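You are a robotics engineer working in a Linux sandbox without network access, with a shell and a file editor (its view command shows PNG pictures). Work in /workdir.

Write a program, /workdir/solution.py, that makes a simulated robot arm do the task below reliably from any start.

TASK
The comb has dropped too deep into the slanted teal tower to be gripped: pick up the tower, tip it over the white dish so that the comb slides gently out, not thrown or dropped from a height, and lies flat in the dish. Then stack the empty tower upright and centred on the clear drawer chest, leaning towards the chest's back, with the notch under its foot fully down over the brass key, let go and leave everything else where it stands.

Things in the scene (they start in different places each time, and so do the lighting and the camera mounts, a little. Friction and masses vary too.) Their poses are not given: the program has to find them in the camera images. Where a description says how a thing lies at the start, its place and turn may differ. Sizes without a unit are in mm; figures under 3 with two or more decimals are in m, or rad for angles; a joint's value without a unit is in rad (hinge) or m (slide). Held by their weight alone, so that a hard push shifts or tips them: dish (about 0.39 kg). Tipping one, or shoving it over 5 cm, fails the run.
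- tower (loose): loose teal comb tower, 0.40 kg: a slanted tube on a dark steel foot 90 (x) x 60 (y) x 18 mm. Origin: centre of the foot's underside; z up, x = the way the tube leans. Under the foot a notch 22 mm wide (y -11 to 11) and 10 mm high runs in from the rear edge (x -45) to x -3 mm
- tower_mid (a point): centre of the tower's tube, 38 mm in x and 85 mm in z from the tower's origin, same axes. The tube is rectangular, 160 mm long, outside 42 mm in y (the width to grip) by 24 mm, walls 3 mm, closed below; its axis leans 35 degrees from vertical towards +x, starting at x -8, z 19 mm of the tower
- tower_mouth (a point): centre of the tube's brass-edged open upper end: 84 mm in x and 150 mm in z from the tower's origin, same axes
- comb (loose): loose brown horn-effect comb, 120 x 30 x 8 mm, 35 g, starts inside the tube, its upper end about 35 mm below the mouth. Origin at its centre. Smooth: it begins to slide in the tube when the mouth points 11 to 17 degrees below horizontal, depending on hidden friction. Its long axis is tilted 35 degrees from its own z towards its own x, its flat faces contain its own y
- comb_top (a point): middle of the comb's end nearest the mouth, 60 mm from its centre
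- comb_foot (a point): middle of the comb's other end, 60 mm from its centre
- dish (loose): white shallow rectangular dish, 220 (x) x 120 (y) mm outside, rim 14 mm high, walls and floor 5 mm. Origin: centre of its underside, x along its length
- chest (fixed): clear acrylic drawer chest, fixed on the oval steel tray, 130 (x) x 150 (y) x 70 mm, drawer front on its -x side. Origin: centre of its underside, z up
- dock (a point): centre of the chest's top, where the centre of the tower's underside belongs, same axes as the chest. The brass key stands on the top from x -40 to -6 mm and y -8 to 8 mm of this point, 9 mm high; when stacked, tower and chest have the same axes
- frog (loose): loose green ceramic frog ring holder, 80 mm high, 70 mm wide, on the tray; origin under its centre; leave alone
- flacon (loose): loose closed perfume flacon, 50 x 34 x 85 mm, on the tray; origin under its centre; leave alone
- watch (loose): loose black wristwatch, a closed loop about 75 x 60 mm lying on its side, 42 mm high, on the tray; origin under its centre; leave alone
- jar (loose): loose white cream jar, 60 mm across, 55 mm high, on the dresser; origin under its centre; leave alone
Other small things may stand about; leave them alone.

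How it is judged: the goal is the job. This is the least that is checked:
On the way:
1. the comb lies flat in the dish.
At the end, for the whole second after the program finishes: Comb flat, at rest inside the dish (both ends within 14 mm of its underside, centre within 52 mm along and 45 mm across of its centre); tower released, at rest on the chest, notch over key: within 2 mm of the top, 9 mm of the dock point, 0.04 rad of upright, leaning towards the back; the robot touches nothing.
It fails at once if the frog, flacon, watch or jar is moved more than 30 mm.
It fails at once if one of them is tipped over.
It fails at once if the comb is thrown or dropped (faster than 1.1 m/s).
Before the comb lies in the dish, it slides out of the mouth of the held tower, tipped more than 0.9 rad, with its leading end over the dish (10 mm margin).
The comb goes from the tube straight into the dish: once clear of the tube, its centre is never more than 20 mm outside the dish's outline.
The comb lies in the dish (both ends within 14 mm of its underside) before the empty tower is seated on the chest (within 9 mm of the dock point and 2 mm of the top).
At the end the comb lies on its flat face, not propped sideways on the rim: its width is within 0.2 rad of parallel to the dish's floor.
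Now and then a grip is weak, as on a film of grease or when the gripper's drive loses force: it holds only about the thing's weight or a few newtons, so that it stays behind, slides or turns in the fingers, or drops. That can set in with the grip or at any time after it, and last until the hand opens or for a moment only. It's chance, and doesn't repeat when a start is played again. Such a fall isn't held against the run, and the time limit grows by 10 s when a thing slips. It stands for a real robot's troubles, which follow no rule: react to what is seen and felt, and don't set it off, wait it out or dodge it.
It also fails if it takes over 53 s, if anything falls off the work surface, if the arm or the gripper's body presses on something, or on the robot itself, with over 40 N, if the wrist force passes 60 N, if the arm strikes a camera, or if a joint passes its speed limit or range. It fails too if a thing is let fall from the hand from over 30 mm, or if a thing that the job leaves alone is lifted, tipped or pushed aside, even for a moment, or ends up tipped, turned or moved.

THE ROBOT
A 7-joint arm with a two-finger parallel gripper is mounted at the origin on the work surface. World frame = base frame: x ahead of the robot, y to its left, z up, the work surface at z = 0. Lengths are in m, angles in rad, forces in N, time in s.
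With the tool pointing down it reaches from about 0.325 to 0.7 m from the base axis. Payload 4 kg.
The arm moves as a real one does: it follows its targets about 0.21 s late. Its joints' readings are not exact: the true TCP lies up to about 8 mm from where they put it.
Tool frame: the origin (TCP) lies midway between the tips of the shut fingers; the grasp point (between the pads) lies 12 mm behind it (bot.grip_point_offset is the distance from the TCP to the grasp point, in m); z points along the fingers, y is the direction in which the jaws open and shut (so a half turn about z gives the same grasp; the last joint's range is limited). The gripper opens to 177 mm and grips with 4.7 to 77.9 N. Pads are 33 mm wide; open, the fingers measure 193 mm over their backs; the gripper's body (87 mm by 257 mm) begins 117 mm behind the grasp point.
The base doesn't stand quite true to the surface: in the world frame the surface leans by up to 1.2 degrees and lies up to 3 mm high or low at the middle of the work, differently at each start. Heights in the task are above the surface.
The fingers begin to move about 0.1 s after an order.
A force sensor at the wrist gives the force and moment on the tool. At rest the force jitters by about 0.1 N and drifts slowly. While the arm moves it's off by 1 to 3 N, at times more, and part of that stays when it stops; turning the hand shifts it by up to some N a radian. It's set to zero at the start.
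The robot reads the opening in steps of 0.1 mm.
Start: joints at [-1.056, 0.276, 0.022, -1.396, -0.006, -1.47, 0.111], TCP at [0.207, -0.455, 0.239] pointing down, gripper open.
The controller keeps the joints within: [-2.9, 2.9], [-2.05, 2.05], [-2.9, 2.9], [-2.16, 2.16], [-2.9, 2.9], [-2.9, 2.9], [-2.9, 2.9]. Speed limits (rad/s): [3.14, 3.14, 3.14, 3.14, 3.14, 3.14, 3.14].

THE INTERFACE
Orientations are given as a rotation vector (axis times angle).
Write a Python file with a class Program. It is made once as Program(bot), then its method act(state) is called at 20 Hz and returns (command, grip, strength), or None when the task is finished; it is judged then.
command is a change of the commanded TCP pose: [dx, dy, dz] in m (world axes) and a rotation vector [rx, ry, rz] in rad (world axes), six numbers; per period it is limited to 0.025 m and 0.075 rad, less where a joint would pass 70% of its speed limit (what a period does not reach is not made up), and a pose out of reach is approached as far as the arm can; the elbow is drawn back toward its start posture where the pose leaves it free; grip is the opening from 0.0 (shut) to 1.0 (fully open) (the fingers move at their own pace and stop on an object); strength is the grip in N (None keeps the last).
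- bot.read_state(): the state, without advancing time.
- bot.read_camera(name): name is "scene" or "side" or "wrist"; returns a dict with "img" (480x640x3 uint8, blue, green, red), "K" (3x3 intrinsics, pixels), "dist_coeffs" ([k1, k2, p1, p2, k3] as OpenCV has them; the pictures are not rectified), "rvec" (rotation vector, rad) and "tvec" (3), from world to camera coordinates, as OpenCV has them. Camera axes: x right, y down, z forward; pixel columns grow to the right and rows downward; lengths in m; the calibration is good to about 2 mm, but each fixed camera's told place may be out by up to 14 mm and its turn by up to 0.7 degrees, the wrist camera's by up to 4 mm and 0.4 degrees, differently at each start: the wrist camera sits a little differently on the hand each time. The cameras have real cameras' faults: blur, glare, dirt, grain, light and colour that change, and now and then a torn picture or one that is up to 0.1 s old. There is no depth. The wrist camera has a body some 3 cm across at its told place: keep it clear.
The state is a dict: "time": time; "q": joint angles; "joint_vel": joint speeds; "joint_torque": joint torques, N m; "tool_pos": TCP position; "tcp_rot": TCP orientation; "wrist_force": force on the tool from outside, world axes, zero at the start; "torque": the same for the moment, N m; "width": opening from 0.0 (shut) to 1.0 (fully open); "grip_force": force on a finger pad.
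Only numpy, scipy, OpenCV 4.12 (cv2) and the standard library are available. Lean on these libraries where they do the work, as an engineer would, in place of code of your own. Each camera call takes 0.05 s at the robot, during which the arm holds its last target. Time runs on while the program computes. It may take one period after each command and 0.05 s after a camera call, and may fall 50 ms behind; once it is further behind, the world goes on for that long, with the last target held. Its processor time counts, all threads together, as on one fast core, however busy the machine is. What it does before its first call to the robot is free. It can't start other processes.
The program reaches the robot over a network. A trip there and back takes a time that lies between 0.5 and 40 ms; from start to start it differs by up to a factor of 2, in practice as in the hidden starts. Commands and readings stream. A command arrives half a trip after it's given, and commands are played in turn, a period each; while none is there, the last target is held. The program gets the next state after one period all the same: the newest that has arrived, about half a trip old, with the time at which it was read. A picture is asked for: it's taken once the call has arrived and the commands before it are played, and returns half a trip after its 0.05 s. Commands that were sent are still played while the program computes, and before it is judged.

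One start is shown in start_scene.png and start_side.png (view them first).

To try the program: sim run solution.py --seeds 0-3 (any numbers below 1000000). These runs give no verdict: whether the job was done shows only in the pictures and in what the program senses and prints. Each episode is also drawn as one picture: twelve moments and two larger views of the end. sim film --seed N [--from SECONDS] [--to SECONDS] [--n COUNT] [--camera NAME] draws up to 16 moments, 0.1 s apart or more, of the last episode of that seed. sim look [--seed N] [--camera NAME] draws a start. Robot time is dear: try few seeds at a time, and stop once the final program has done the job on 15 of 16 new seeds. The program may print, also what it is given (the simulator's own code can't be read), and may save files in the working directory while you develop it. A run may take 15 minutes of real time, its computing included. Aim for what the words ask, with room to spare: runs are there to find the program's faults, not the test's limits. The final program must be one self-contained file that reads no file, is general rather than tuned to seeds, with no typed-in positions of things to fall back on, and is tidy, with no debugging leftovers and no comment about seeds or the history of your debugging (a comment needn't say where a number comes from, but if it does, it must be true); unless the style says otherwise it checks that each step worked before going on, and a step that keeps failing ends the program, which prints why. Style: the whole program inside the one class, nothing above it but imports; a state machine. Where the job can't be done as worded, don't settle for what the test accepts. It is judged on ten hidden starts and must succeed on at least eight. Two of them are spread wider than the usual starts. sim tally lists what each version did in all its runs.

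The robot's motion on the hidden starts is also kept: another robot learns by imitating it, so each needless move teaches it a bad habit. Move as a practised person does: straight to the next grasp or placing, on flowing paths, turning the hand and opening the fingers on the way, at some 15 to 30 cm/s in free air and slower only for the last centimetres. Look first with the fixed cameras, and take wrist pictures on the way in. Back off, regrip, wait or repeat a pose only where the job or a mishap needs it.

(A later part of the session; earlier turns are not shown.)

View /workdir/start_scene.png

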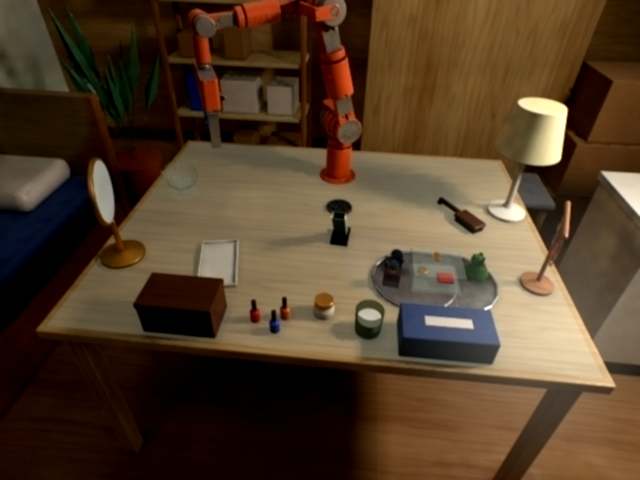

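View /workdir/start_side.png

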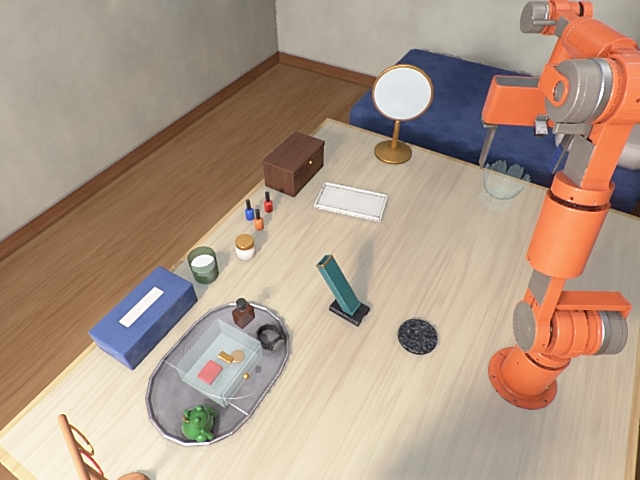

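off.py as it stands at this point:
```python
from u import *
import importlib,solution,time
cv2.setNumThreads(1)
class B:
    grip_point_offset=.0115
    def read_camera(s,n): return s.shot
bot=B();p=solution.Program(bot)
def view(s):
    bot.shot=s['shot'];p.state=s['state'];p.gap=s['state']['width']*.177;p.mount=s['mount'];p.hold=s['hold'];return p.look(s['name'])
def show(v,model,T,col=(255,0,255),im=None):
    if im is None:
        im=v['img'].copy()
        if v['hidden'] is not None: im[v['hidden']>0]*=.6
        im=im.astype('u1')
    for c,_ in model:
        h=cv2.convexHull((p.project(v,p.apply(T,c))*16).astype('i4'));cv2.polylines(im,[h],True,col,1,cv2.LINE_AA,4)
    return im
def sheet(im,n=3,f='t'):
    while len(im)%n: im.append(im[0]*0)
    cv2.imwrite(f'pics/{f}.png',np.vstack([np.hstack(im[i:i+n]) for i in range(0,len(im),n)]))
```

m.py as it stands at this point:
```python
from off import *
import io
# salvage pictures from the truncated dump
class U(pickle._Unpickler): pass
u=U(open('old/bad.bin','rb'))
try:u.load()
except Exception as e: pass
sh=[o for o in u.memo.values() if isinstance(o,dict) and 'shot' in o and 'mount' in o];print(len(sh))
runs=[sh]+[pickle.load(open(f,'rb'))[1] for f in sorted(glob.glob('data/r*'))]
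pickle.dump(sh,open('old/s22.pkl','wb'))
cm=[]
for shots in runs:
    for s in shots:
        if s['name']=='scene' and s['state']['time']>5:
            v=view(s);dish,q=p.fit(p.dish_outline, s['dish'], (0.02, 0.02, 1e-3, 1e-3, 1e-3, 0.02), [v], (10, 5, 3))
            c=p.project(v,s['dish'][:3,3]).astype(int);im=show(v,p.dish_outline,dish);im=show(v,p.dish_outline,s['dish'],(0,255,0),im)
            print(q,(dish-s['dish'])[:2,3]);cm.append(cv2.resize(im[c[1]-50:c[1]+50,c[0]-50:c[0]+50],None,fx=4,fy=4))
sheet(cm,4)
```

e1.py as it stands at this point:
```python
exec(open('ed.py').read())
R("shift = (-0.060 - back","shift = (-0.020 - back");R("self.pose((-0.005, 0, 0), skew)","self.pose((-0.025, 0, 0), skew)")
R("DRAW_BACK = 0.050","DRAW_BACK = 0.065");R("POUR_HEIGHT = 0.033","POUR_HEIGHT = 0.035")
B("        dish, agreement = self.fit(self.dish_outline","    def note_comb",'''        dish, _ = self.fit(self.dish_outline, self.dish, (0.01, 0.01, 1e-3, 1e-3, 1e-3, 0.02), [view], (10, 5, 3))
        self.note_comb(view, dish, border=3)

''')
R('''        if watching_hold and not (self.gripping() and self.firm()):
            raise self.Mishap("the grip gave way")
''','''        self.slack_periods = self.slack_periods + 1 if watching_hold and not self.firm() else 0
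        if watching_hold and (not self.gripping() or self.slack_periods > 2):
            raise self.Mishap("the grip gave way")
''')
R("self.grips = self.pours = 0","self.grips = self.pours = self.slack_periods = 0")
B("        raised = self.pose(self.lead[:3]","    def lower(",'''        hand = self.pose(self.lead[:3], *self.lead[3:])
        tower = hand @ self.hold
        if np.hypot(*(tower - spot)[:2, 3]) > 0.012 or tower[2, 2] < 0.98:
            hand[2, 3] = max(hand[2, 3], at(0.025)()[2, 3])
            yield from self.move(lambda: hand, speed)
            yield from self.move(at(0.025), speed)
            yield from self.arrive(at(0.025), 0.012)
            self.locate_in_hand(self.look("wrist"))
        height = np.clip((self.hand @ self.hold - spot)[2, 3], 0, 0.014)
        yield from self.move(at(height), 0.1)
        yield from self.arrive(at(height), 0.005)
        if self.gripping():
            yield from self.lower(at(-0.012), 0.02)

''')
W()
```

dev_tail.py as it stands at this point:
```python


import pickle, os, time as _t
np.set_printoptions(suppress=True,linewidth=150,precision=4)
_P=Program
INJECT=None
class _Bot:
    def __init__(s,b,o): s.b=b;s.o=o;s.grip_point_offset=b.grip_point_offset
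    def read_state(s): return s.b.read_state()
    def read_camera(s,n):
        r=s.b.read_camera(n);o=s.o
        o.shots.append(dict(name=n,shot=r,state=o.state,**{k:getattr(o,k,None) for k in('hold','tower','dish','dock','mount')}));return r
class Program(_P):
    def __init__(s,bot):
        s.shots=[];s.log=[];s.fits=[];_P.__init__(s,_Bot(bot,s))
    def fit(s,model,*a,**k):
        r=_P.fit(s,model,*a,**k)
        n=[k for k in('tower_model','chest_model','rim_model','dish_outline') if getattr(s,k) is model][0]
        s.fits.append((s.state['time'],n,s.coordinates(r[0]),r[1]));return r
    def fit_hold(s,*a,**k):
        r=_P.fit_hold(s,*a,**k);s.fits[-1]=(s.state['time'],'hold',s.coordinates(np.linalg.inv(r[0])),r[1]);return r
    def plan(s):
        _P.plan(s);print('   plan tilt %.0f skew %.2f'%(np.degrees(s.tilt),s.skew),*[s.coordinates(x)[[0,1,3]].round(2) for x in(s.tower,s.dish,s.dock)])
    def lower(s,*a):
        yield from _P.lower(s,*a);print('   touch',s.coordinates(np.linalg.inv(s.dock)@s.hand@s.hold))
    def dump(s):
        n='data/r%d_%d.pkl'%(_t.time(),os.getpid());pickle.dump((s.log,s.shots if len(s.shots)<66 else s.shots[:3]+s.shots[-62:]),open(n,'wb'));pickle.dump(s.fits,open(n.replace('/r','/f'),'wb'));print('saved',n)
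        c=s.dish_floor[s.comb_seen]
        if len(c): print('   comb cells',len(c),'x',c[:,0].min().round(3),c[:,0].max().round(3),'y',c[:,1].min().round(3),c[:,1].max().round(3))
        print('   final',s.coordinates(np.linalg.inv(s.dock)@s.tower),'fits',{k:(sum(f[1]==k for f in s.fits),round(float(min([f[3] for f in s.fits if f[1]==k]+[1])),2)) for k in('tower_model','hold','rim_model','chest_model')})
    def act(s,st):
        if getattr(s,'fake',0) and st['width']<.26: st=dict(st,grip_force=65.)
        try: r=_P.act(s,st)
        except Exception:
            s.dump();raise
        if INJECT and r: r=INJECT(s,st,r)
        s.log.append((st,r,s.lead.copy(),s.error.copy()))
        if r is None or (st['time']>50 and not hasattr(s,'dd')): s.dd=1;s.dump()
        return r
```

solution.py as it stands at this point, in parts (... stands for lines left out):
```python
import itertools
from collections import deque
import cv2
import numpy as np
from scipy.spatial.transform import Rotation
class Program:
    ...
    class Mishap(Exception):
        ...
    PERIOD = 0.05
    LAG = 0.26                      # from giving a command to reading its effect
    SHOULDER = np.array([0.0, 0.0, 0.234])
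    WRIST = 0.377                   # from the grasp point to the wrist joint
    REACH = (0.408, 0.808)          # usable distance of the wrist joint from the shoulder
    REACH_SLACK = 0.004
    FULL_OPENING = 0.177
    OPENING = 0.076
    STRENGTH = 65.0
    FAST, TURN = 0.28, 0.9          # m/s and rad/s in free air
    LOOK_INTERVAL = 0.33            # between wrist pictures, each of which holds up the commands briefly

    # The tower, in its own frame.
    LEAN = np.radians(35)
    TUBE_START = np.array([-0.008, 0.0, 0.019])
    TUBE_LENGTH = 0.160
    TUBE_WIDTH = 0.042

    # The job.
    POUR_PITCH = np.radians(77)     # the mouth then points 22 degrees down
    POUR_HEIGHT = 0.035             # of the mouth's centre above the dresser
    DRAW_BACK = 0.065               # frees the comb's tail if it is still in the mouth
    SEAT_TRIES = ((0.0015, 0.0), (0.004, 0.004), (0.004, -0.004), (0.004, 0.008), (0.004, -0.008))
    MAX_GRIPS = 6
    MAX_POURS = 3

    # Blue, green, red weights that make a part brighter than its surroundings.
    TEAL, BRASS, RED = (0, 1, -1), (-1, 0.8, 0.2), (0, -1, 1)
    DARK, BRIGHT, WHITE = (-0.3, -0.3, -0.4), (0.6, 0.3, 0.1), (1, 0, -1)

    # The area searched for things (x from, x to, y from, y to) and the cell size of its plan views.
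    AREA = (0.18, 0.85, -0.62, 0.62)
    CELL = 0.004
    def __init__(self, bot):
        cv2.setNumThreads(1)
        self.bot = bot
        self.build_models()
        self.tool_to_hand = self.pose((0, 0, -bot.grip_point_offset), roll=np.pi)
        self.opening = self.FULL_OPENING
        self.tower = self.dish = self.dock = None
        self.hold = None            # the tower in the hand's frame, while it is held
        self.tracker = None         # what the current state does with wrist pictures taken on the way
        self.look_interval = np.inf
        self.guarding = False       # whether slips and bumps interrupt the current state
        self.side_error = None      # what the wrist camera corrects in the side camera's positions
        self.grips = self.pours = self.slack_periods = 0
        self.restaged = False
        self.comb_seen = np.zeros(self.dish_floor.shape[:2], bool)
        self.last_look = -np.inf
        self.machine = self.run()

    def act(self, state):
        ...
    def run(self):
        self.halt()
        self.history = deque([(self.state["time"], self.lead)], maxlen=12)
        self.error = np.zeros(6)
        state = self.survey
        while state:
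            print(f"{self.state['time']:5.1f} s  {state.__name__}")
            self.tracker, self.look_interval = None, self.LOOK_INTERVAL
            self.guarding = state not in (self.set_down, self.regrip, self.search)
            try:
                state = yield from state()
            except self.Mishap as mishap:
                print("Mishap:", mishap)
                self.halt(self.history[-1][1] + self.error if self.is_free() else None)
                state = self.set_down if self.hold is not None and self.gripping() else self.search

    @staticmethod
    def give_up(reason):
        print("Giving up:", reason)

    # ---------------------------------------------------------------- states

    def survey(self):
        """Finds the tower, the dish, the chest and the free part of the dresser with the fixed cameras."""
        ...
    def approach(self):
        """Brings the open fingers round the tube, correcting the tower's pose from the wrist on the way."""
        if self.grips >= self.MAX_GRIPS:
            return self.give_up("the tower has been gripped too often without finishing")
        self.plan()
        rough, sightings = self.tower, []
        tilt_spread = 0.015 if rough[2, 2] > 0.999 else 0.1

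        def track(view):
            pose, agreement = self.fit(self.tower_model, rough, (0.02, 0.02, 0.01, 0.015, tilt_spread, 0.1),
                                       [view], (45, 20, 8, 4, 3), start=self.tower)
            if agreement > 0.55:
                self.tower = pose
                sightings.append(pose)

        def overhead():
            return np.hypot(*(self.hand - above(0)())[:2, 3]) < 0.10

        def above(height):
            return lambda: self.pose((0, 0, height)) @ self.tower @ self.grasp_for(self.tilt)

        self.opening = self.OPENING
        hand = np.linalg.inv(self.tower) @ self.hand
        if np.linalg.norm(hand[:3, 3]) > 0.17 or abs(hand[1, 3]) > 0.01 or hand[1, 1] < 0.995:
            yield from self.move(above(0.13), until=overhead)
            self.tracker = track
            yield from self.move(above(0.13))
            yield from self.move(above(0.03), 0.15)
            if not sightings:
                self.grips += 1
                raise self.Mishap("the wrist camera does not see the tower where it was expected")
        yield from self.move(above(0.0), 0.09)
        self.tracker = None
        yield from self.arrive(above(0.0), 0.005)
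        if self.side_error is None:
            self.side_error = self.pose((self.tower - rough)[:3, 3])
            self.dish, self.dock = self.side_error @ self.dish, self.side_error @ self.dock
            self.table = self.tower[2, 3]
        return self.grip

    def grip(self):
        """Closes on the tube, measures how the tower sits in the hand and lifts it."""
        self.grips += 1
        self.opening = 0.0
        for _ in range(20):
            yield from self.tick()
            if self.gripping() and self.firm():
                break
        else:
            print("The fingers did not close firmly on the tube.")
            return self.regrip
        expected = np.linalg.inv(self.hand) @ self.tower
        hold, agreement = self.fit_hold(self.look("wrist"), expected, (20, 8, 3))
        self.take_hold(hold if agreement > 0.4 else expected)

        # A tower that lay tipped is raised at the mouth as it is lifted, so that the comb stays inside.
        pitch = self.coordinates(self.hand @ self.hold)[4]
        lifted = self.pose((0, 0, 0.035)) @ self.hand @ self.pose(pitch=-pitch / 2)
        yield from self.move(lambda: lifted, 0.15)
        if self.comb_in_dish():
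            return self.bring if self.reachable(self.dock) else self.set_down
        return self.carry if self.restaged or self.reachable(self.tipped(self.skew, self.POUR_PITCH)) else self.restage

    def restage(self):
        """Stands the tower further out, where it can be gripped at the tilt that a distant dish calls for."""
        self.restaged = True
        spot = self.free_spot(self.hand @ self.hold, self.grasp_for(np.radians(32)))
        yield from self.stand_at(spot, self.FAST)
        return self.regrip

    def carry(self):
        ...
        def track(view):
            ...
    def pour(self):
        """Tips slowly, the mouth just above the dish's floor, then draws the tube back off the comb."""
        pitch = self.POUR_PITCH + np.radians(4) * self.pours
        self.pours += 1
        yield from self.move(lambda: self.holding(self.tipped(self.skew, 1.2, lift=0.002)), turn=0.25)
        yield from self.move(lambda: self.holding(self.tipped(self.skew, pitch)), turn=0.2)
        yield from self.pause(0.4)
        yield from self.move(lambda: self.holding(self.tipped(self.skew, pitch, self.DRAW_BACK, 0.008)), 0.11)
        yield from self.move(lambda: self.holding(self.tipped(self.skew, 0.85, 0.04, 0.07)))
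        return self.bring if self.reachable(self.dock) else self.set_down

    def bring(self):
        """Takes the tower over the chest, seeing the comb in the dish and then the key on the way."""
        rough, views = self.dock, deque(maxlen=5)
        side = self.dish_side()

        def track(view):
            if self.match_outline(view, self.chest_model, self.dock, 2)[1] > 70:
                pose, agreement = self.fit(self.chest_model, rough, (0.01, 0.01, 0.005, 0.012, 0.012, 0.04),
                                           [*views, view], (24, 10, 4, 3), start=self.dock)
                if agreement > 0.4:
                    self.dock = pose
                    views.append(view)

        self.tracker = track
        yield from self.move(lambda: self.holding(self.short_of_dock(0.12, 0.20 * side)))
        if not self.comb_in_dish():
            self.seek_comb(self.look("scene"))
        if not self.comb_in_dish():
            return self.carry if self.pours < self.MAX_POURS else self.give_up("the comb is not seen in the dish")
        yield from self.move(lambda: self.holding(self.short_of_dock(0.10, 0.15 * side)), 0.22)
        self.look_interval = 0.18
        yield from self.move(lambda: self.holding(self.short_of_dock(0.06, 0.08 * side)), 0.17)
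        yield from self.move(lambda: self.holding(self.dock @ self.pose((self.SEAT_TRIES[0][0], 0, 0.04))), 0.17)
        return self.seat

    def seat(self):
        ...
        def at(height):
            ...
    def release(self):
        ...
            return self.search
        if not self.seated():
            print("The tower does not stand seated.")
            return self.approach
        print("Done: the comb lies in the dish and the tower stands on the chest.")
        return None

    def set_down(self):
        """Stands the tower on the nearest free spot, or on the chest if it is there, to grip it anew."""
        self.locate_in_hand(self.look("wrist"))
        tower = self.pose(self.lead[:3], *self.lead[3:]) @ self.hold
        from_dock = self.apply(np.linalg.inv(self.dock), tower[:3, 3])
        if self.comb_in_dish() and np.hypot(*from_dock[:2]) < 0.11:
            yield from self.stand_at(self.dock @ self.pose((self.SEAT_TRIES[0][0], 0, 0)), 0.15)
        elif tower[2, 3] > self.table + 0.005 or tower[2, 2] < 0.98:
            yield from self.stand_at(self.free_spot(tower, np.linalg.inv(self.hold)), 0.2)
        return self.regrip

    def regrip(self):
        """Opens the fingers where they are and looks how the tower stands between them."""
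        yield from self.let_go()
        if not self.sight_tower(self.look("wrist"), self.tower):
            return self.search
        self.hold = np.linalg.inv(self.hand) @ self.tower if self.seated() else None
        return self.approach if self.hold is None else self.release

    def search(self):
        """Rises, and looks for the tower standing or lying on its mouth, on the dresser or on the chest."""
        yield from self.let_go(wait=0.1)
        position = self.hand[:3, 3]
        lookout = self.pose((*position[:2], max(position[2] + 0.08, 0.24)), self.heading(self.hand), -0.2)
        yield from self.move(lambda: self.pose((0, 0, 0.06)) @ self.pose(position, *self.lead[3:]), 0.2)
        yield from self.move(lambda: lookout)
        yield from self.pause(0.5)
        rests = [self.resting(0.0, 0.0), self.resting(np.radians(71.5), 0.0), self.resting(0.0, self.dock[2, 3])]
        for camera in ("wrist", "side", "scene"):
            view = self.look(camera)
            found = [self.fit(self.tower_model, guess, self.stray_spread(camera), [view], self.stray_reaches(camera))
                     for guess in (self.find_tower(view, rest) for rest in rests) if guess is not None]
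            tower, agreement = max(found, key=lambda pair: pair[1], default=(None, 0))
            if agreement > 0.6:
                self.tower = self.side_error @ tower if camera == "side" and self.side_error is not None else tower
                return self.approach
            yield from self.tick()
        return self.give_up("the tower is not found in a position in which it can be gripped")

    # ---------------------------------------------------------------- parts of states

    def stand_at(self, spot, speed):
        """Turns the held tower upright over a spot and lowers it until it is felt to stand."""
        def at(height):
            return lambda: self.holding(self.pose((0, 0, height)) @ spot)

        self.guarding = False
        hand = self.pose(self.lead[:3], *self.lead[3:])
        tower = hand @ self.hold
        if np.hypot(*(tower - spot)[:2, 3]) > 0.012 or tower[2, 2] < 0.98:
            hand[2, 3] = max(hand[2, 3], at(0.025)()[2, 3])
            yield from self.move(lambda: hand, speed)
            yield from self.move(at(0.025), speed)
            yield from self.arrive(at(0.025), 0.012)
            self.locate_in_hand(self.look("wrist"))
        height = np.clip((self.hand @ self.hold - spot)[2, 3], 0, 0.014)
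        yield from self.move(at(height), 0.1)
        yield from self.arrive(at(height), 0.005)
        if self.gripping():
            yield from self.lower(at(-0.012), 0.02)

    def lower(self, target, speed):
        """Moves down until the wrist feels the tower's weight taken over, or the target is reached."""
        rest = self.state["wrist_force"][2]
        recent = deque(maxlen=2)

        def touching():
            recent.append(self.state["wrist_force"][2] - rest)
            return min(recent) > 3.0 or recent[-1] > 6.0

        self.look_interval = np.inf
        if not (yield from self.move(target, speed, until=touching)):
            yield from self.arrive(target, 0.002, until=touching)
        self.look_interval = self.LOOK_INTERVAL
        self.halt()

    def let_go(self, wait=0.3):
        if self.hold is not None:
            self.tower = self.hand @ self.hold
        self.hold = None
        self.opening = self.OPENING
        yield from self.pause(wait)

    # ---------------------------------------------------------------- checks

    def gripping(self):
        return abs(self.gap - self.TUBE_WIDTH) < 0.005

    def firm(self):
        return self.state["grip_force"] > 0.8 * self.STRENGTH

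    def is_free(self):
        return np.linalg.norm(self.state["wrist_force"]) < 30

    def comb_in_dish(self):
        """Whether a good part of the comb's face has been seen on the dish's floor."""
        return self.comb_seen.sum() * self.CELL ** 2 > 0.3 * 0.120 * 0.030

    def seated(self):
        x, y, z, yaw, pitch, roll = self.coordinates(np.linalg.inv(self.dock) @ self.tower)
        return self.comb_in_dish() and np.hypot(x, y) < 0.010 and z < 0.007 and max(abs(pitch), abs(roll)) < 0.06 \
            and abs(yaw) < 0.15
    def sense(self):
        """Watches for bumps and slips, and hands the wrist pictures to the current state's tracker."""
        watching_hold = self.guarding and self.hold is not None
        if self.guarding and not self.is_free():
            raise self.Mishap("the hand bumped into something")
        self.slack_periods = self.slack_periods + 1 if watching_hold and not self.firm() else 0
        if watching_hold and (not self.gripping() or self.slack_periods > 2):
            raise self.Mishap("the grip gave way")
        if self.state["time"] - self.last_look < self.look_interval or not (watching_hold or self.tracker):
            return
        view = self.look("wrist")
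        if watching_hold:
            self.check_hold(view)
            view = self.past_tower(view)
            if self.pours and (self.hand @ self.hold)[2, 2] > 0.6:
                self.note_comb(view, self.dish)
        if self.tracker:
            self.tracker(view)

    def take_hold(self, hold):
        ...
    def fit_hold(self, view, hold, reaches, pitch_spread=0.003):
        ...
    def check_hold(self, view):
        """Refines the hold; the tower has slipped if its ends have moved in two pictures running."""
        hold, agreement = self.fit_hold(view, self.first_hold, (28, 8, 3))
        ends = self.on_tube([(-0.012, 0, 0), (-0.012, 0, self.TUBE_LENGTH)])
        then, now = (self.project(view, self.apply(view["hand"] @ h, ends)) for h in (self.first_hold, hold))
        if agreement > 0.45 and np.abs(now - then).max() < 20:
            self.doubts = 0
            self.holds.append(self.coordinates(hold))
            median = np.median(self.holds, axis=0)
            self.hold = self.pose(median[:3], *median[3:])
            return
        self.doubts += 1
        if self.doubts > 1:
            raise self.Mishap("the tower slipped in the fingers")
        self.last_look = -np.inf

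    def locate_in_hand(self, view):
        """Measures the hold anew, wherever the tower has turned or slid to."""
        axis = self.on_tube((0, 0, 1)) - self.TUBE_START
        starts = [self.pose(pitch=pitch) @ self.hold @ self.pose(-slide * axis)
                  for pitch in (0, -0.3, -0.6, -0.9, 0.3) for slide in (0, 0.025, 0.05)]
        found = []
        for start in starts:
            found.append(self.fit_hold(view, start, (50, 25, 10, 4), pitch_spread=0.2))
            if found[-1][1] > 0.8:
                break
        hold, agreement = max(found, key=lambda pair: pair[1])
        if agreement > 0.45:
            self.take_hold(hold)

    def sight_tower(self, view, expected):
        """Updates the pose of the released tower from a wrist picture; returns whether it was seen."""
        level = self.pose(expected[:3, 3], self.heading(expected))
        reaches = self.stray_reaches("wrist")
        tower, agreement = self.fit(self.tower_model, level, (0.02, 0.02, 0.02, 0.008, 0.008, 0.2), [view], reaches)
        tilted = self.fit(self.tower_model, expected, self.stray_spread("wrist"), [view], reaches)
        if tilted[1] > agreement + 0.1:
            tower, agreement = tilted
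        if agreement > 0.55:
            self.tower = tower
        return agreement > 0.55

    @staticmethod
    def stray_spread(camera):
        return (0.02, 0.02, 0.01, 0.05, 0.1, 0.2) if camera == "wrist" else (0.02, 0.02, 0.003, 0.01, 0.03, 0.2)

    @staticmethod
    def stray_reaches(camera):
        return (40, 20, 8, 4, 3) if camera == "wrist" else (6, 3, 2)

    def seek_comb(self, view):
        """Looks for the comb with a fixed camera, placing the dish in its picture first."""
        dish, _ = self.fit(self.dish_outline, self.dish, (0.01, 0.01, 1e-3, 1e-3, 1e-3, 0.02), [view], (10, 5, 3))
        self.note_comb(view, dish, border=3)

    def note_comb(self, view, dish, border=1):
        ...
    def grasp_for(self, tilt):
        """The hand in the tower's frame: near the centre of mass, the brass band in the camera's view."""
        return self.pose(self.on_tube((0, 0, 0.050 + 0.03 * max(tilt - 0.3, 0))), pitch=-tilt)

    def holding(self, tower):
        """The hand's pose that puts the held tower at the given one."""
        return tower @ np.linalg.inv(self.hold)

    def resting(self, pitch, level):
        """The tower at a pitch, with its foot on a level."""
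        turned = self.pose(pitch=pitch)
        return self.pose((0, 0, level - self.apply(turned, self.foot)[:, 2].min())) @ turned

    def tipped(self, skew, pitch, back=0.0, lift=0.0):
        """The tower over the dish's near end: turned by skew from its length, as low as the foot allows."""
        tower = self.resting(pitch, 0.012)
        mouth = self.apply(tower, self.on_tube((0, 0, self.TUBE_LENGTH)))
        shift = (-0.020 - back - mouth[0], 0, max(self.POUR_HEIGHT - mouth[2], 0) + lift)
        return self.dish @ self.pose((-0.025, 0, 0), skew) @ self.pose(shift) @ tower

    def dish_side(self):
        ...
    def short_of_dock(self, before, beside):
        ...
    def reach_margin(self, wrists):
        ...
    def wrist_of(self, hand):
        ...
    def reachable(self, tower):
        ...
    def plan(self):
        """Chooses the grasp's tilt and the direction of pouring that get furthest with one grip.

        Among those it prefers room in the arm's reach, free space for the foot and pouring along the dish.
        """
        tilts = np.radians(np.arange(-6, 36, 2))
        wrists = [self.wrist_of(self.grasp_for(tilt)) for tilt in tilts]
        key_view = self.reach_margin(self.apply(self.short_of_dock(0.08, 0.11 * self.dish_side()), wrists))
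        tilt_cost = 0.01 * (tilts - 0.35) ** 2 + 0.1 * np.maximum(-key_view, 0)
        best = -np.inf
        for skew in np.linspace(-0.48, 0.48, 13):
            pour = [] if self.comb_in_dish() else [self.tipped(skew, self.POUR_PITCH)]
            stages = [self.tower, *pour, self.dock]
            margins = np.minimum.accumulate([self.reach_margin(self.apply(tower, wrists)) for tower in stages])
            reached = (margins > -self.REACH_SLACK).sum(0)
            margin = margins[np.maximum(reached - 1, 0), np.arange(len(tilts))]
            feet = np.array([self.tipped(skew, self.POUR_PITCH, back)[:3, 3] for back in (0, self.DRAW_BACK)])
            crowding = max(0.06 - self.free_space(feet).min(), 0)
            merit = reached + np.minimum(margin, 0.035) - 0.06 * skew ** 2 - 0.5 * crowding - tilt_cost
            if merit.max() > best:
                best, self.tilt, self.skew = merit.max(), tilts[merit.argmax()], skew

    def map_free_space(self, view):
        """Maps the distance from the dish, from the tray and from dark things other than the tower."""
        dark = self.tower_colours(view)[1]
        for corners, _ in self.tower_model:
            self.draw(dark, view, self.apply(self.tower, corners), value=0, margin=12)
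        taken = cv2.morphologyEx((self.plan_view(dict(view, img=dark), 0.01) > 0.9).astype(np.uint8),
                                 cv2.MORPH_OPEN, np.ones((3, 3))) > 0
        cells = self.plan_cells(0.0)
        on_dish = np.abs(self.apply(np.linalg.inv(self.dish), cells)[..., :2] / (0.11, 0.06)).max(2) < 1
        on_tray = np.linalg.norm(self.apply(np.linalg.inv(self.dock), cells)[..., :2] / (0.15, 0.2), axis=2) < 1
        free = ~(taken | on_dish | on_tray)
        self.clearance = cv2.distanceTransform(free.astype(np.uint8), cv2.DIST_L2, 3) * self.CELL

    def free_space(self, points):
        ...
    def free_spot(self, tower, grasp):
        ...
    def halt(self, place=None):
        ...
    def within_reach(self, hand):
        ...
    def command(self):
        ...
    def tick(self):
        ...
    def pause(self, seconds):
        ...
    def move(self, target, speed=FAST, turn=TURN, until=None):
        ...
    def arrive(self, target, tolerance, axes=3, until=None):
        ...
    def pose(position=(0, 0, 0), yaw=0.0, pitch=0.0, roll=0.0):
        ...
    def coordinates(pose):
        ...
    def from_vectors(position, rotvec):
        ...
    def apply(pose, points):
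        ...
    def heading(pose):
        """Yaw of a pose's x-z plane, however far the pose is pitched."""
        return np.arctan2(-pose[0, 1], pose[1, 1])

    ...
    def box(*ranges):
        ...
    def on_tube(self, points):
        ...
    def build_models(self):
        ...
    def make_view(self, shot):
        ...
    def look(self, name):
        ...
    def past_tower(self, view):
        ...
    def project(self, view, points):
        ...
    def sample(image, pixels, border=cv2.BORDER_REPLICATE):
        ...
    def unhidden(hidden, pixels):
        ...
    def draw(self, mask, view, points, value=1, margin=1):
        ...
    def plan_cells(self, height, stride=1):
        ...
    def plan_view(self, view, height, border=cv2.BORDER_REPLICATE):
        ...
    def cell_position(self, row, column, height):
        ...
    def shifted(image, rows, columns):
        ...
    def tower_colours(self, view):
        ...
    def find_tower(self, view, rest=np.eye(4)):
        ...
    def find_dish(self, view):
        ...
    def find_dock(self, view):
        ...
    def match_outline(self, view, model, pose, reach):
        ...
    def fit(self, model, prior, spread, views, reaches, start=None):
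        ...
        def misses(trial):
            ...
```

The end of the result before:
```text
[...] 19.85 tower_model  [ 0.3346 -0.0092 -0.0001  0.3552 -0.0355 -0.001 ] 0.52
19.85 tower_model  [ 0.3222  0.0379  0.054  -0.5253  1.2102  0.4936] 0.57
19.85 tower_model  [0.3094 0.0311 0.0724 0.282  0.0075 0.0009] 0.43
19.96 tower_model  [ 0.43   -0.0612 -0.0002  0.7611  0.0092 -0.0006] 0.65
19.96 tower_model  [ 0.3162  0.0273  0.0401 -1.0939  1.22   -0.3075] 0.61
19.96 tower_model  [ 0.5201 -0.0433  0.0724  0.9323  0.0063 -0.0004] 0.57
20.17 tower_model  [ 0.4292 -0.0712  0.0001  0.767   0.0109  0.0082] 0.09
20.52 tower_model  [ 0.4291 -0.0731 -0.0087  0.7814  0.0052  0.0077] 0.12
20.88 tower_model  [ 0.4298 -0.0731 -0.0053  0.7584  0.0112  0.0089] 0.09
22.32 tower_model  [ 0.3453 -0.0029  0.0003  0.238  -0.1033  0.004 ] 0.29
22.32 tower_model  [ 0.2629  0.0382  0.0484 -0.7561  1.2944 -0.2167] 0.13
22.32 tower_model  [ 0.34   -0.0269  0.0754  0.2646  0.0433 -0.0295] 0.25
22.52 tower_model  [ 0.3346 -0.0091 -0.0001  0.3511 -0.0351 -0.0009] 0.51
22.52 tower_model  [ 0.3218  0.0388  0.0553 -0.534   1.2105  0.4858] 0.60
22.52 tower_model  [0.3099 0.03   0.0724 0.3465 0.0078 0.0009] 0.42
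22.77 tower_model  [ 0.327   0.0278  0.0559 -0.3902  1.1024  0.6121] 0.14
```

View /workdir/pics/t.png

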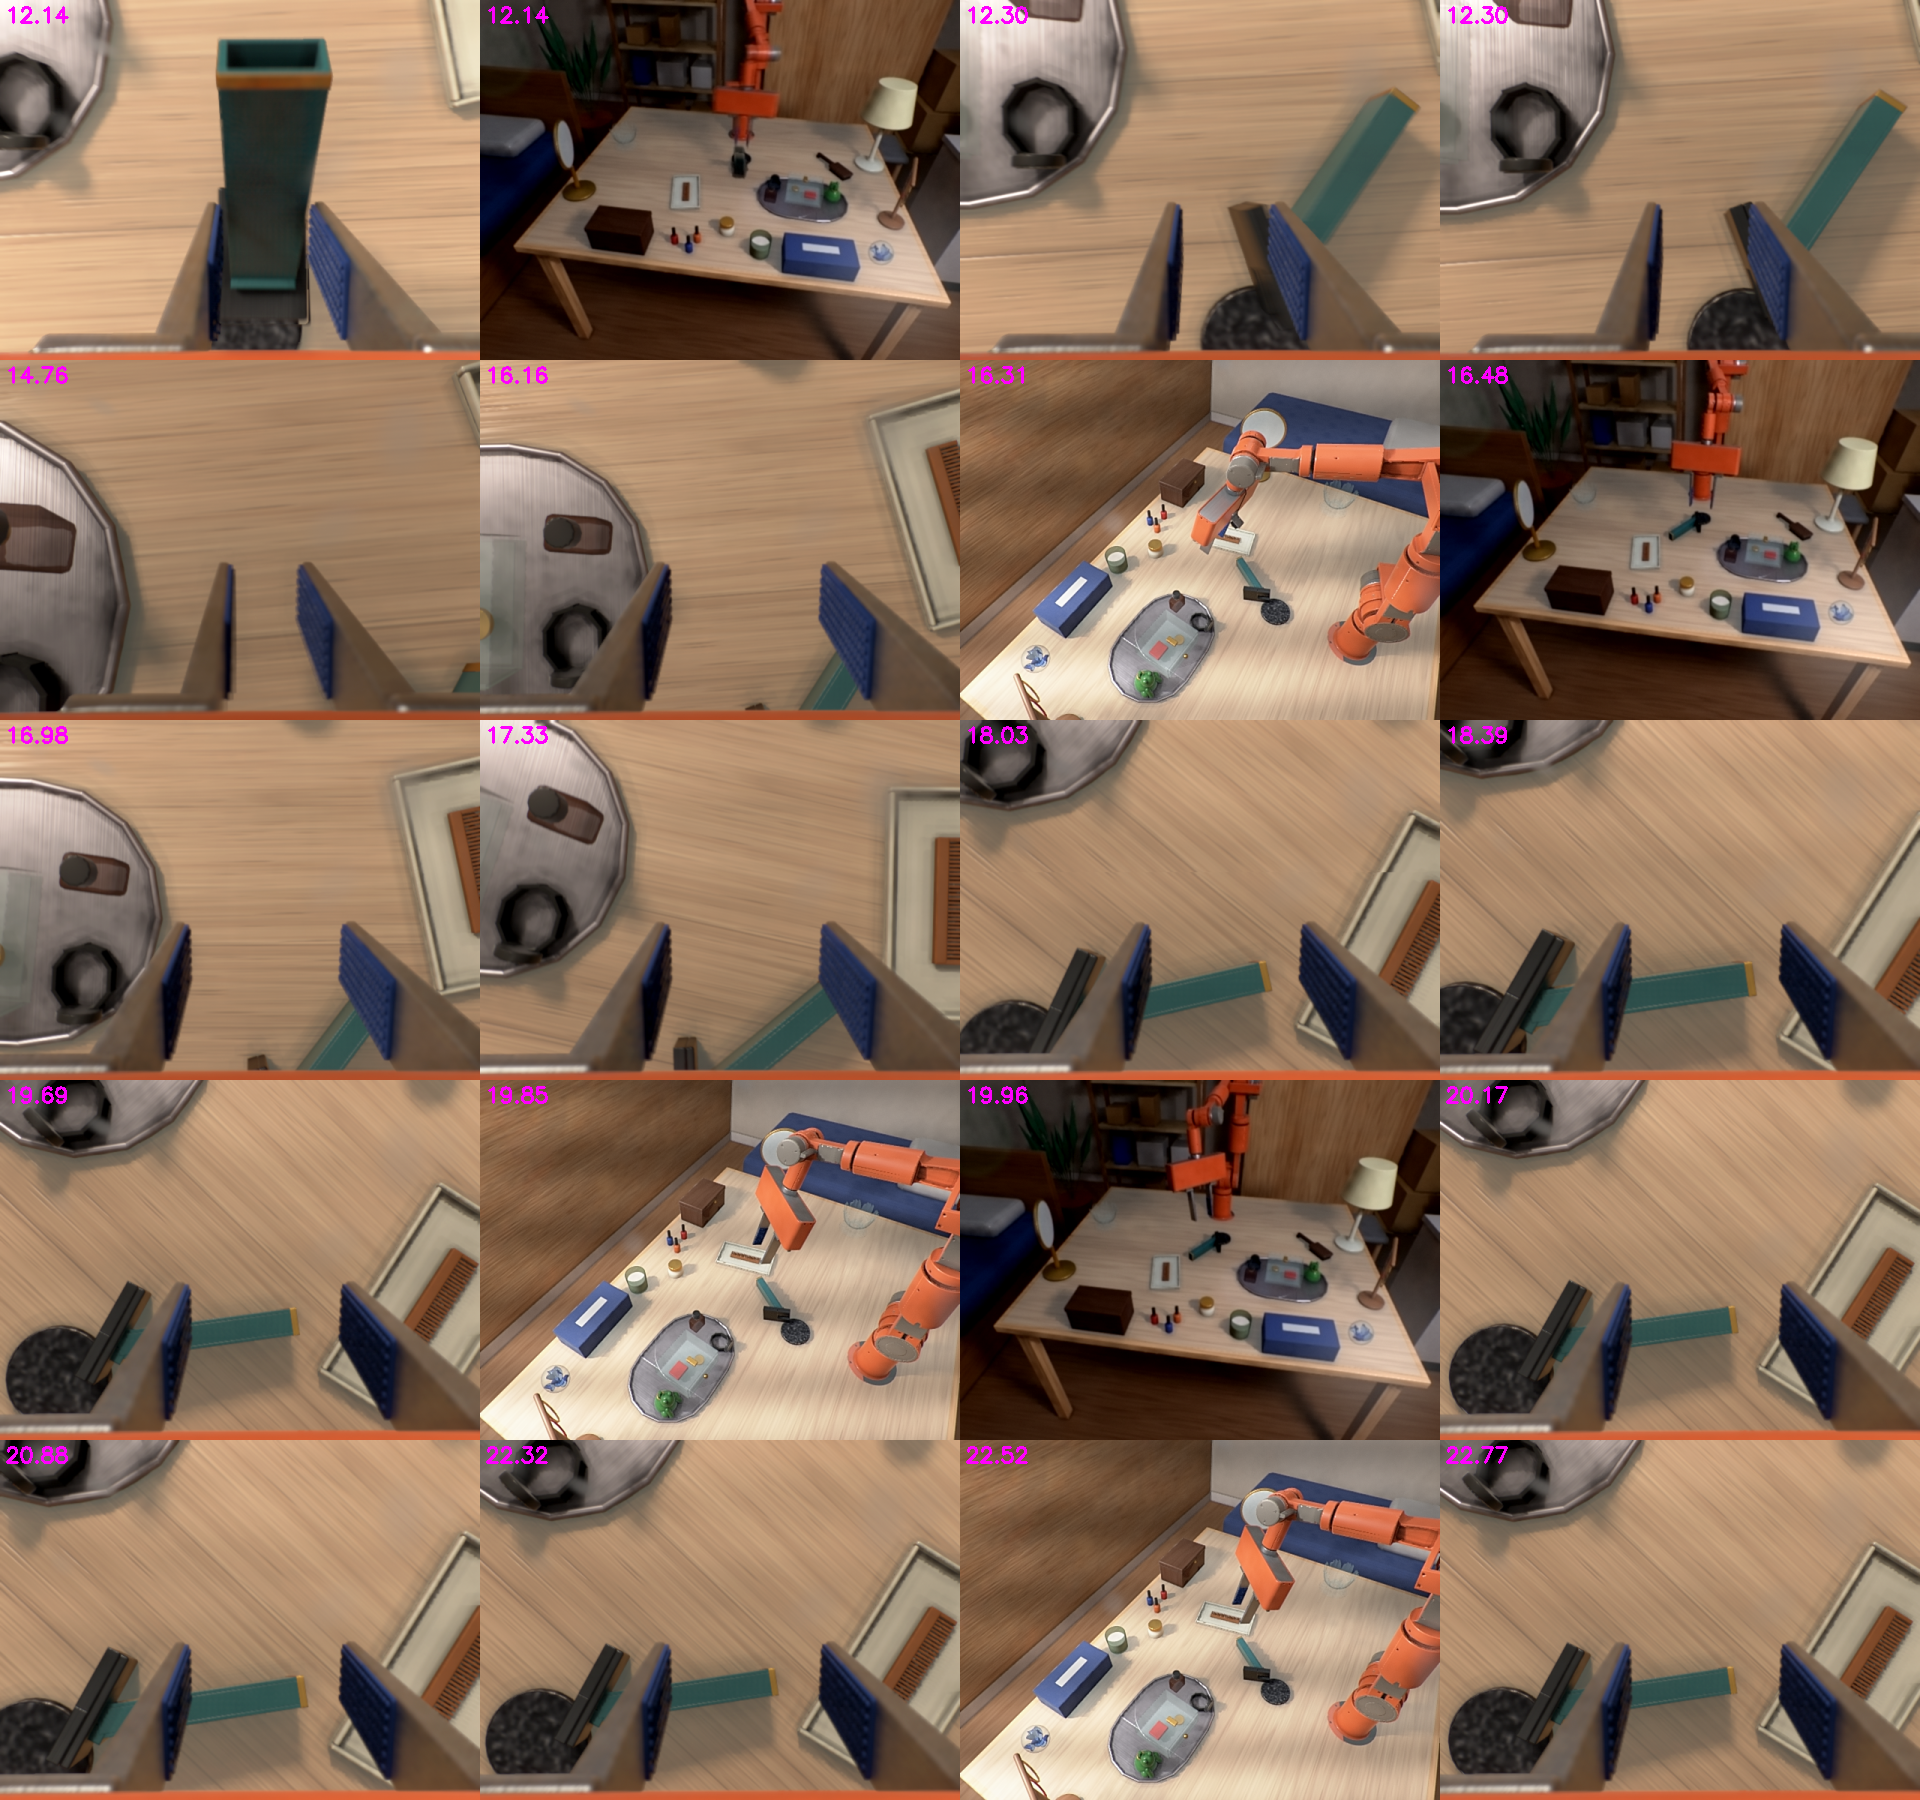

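```bash
cd /workdir; cat > e1.py <<'E'
exec(open('ed.py').read())
R("    TUBE_WIDTH = 0.042\n","    TUBE_WIDTH = 0.042\n    TUBE_THICKNESS = 0.024\n")
R("MAX_POURS = 3","MAX_EMPTY_POURS = 2")
R("self.grips = self.pours = self.slack_periods = 0\n        self.restaged = False","self.grips = self.empty_pours = self.slack_periods = 0\n        self.restaged = self.has_poured = False")
R("(self.set_down, self.regrip, self.search)","(self.set_down, self.regrip, self.search, self.stand_up)")
R("self.pose((0, 0, height)) @ self.tower @ self.grasp_for(self.tilt)","self.pose((0, 0, height)) @ self.tower @ self.grasp")
R("best, self.tilt, self.skew = merit.max(), tilts[merit.argmax()], skew","best, self.grasp, self.skew = merit.max(), self.grasp_for(tilts[merit.argmax()]), skew")
R("        self.plan()\n","        if self.on_side():\n            self.plan_side_grasp()\n        else:\n            self.plan()\n")
R("(0.02, 0.02, 0.01, 0.015, tilt_spread, 0.1),\n                                       [view], (45, 20, 8, 4, 3), start=self.tower)","spread, [view], (45, 20, 8, 4, 3), start=self.tower)")
R("tilt_spread = 0.015 if rough[2, 2] > 0.999 else 0.1","spread = (0.02, 0.02, 0.01, 0.015, 0.015, 0.1) if rough[2, 2] > 0.999 else self.STRAY_SPREAD")
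R("    MAX_GRIPS","    STRAY_SPREAD = (0.02, 0.02, 0.02, 0.08, 0.08, 0.1)    # how well a fallen tower's pose is guessed\n    MAX_GRIPS")
R("or hand[1, 1] < 0.995:","or hand[1, 1] < 0.995 or self.on_side():")
R('''        return self.grip

''','''        return self.stand_up if self.on_side() else self.grip

''')
B("        self.grips += 1\n        self.opening = 0.0","        expected = np",'''        if not (yield from self.close_on(self.TUBE_WIDTH)):
            return self.regrip
''')
R('''        yield from self.stand_at(spot, self.FAST)
''','''        yield from self.stand_at(spot)
''')
R('''np.radians(4) * self.pours
        self.pours += 1''','''np.radians(4) * self.empty_pours
        self.has_poured = True''')
R('''            return self.carry if self.pours < self.MAX_POURS else self.give_up("the comb is not seen in the dish")''','''            self.empty_pours += 1
            if self.empty_pours > self.MAX_EMPTY_POURS:
                return self.give_up("the comb is not seen in the dish")
            return self.carry''')
R("if self.pours and (self.hand","if self.has_poured and (self.hand")
B("    def set_down(self)","    def regrip",'''    def set_down(self):
        """Stands the tower on the nearest free spot, or on the chest if it is there, to grip it anew."""
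        yield from self.pause(0.25)
        if not self.gripping():
            return self.search
        known = self.locate_in_hand(self.look("wrist"))
        tower = self.hand @ self.hold
        from_dock = self.apply(np.linalg.inv(self.dock), tower[:3, 3])
        if self.comb_in_dish() and np.hypot(*from_dock[:2]) < 0.11:
            yield from self.stand_at(self.dock @ self.pose((self.SEAT_TRIES[0][0], 0, 0)))
        elif not known or self.apply(tower, self.foot)[:, 2].min() > self.table + 0.008:
            yield from self.stand_at(self.free_spot(tower, np.linalg.inv(self.hold)))
        return self.regrip

''')
B("    def search(self)","    def lower(",'''    def search(self):
        """Rises over where the tower was last seen and looks for it, however it has come to rest."""
        self.hold = None
        yield from self.let_go()
        risen = self.pose((0, 0, max(0.19 - self.hand[2, 3], 0.05))) @ self.hand
        yield from self.move(lambda: risen, 0.2)
        self.opening = self.FULL_OPENING
        lookout = self.pose((*self.tower[:2, 3], 0.28), pitch=-0.05)
        yield from self.move(lambda: lookout)
        yield from self.pause(0.5)
        rests = [self.resting(self.table), self.resting(self.dock[2, 3]), self.resting(self.table, pitch=1.25),
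                 self.resting(self.table, roll=1.62), self.resting(self.table, roll=-1.62)]
        for camera, spread, reaches in (("wrist", self.STRAY_SPREAD, (40, 20, 8, 4, 3)),
                                        ("side", (0.01, 0.01, 0.01, 0.04, 0.04, 0.1), (6, 3, 2))):
            view = self.look(camera)
            guesses = [self.find_tower(view, rest) for rest in rests]
            found = [self.fit(self.tower_model, guess, spread, [view], reaches) for guess in guesses if guess is not None]
            tower, agreement = max(found, key=lambda pair: pair[1], default=(None, 0))
            if agreement > 0.65:
                self.tower = self.side_error @ tower if camera == "side" and self.side_error is not None else tower
                return self.approach
        return self.give_up("the tower is not found")

    def stand_up(self):
        """Takes a tower that lies on its side across the tube's thickness and stands it on its foot."""
        if not (yield from self.close_on(self.TUBE_THICKNESS)):
            return self.search
        self.hold = np.linalg.inv(self.hand) @ self.tower
        upright = self.pose(self.tower[:3, 3], np.clip(self.heading(self.tower), -0.6, 0.6))
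        spot = self.free_spot(upright, np.linalg.inv(self.hold))
        lifted = self.pose((0, 0, 0.10)) @ self.hand
        yield from self.move(lambda: lifted, 0.2)
        yield from self.move(lambda: self.holding(self.pose((0, 0, 0.04)) @ spot))
        yield from self.arrive(lambda: self.holding(self.pose((0, 0, 0.025)) @ spot), 0.006)
        yield from self.lower(lambda: self.holding(self.pose((0, 0, -0.015)) @ spot), 0.02)
        yield from self.let_go()
        clear = self.hand @ self.pose((0, 0, 0.09))
        yield from self.move(lambda: clear, 0.2)
        return self.search

    # ---------------------------------------------------------------- parts of states

    def close_on(self, width):
        """Shuts the fingers; returns whether they came to hold something of that width firmly."""
        self.grips += 1
        self.opening = 0.0
        for _ in range(20):
            yield from self.tick()
            if self.gripping(width) and self.firm():
                return True
        print("The fingers did not close firmly on the tube.")
        return False

    def stand_at(self, spot):
        """Turns the held tower upright over a spot and lowers it until it is felt to stand.

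        It goes down quickly only as far as a picture shows that there is room under the foot.
        """
        def at(height):
            return lambda: self.holding(self.pose((0, 0, height)) @ spot)

        self.guarding = False
        tower = self.hand @ self.hold
        if np.hypot(*(tower - spot)[:2, 3]) > 0.012 or tower[2, 2] < 0.98:
            height = max(0.025, (self.hand - at(0)())[2, 3])
            raised = self.hand.copy()
            raised[2, 3] = at(height)()[2, 3]
            yield from self.move(lambda: raised)
            yield from self.move(at(height))
            yield from self.arrive(at(height), 0.015)
        if self.gripping() and self.locate_in_hand(self.look("wrist")):
            height = np.clip((self.hand @ self.hold - spot)[2, 3], 0, 0.016)
            yield from self.move(at(height), 0.1)
            yield from self.arrive(at(height), 0.005)
        if self.gripping():
            yield from self.lower(at(-0.012), 0.02)

''')
R('''    def let_go(self, wait=0.3):''','''    def let_go(self):''');R("self.pause(wait)","self.pause(0.3)")
R('''    def gripping(self):
        return abs(self.gap - self.TUBE_WIDTH) < 0.005
''','''    def gripping(self, width=TUBE_WIDTH):
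        return abs(self.gap - width) < 0.003

    def on_side(self):
        return abs(self.tower[2, 1]) > 0.7
''')
B('''        """Refines the hold; the''','''        hold, agreement''','''        """Refines the hold. The tower has slipped if its ends have moved, or it is twice not recognised."""\n''')
R('''            self.hold = self.pose(median[:3], *median[3:])
''','''            self.hold = self.pose(median[:3], *median[3:])
            self.tower = view["hand"] @ self.hold
''')
R("if self.doubts > 1:","if agreement > 0.45 or self.doubts > 1:")
R("Measures the hold anew, wherever the tower has turned or slid to.","Measures the hold anew, wherever the tower has turned or slid to; returns whether it could.")
R("(0, -0.3, -0.6, -0.9, 0.3)","(0, -0.3, 0.3, -0.6, -0.9, -1.2)")
R('''        if agreement > 0.45:
            self.take_hold(hold)
''','''        if agreement > 0.5:
            self.take_hold(hold)
        return agreement > 0.5
''')
R('''reaches = self.stray_reaches("wrist")''','reaches = (40, 20, 8, 4, 3)');R('self.stray_spread("wrist")','self.STRAY_SPREAD')
B("    @staticmethod\n    def stray_spread","    def seek_comb","")
B("    def resting(","    def tipped",'''    def resting(self, level, pitch=0.0, roll=0.0):
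        """The tower, turned, with the lowest corner of its foot on a level."""
        turned = self.pose(pitch=pitch, roll=roll)
        return self.pose((0, 0, level - self.apply(turned, self.foot)[:, 2].min())) @ turned

''')
R("self.resting(pitch, 0.012)","self.resting(0.012, pitch)")
R('''    def map_free_space''','''    def plan_side_grasp(self):
        """For a tower on its side: the hand leans towards the mouth, so that it stays above when stood up."""
        up = np.sign(self.tower[2, 1])
        tube = self.pose(self.on_tube((0, 0.008 * up, 0.085)), pitch=self.LEAN) @ self.pose(yaw=up * np.pi / 2)
        grasps = [tube @ self.pose(pitch=np.pi / 2 - lean) @ self.pose(yaw=flip)
                  for lean in np.radians((45, 35, 55, 25)) for flip in (0, np.pi)]
        hands = [self.tower @ grasp for grasp in grasps]
        merits = [min(self.reach_margin(self.wrist_of(hand)), 0.01) - (hand[0, 0] < 0) for hand in hands]
        self.grasp = grasps[np.argmax(merits)]

    def map_free_space''')
R('''        """Yaw of a pose's x-z plane, however far the pose is pitched."""
        return np.arctan2(-pose[0, 1], pose[1, 1])''','''        """Yaw of a pose, however far it is pitched or else rolled."""
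        return np.arctan2(pose[1, 0], pose[0, 0]) if abs(pose[2, 1]) > 0.7 else np.arctan2(-pose[0, 1], pose[1, 1])''')
R("        self.side_error = None ","        self.table = 0.0            # the dresser's height under the tower\n        self.side_error = None ")
W()
E
python3 e1.py; sed -i "s/np.degrees(s.tilt)/-np.degrees(s.coordinates(s.grasp)[4])/" dev_tail.py; sed -i 's/.0445/.0432/' inj.py
cat > m.py <<'E'
from off import *
log,shots=pickle.load(open('data/r1799219310_17737.pkl','rb'));ims=[]
rests = [p.resting(0), p.resting(.075), p.resting(0, pitch=1.25),p.resting(0, roll=1.62), p.resting(0, roll=-1.62)]
for s in shots:
    if 16<s['state']['time']<20 and s['name']!='scene' and round(s['state']['time'],2) in(16.31,18.03,19.69):
        v=view(s);sp,re=(p.STRAY_SPREAD,(40,20,8,4,3)) if s['name']=='wrist' else ((0.01, 0.01, 0.01, 0.04, 0.04, 0.1), (6, 3, 2))
        F=[p.fit(p.tower_model,g,sp,[v],re) for g in [p.find_tower(v,r) for r in rests] if g is not None]
        print(s['name'],[round(f[1],2) for f in F]);T=max(F,key=lambda f:f[1])[0];print(p.coordinates(T));ims.append(show(v,p.tower_model,T))
        p.tower=T;p.plan_side_grasp();h=T@p.grasp;print(p.coordinates(h),p.reach_margin(p.wrist_of(h)),p.coordinates(p.pose(yaw=p.heading(T))@p.grasp))
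sheet(ims)
E
python3 m.py
```

View /workdir/pics/t.png

```text
side [np.float64(0.67), np.float64(0.42), np.float64(0.47), np.float64(0.74), np.float64(0.58)]
[0.3271 0.0165 0.0252 0.2783 0.1526 1.6029]
[ 0.3909 -0.0576  0.024  -0.811   0.8923 -0.1702] 0.13307154755343276 [ 0.037   0.0189  0.0886 -0.7717 -0.6178 -0.7805]
wrist [np.float64(0.14), np.float64(0.2), np.float64(0.35), np.float64(0.72), np.float64(0.63)]
[0.3192 0.0227 0.0172 0.2903 0.1488 1.522 ]
[ 0.3848 -0.0497  0.0233 -0.8246  0.8193 -0.2201] 0.15049329976318915 [ 0.0368  0.0193  0.0886 -0.7597 -0.6178 -0.7805]
wrist [np.float64(0.28), np.float64(0.12), np.float64(0.21), np.float64(0.16), np.float64(0.28)]
[ 0.3268 -0.0086  0.0049  0.2562  0.0153  0.0139]
[ 0.3658  0.0086  0.093  -0.7895 -0.5981 -0.7882] 0.1404269827730235 [ 0.0374  0.0181  0.0886 -0.794  -0.6178 -0.7805]
```

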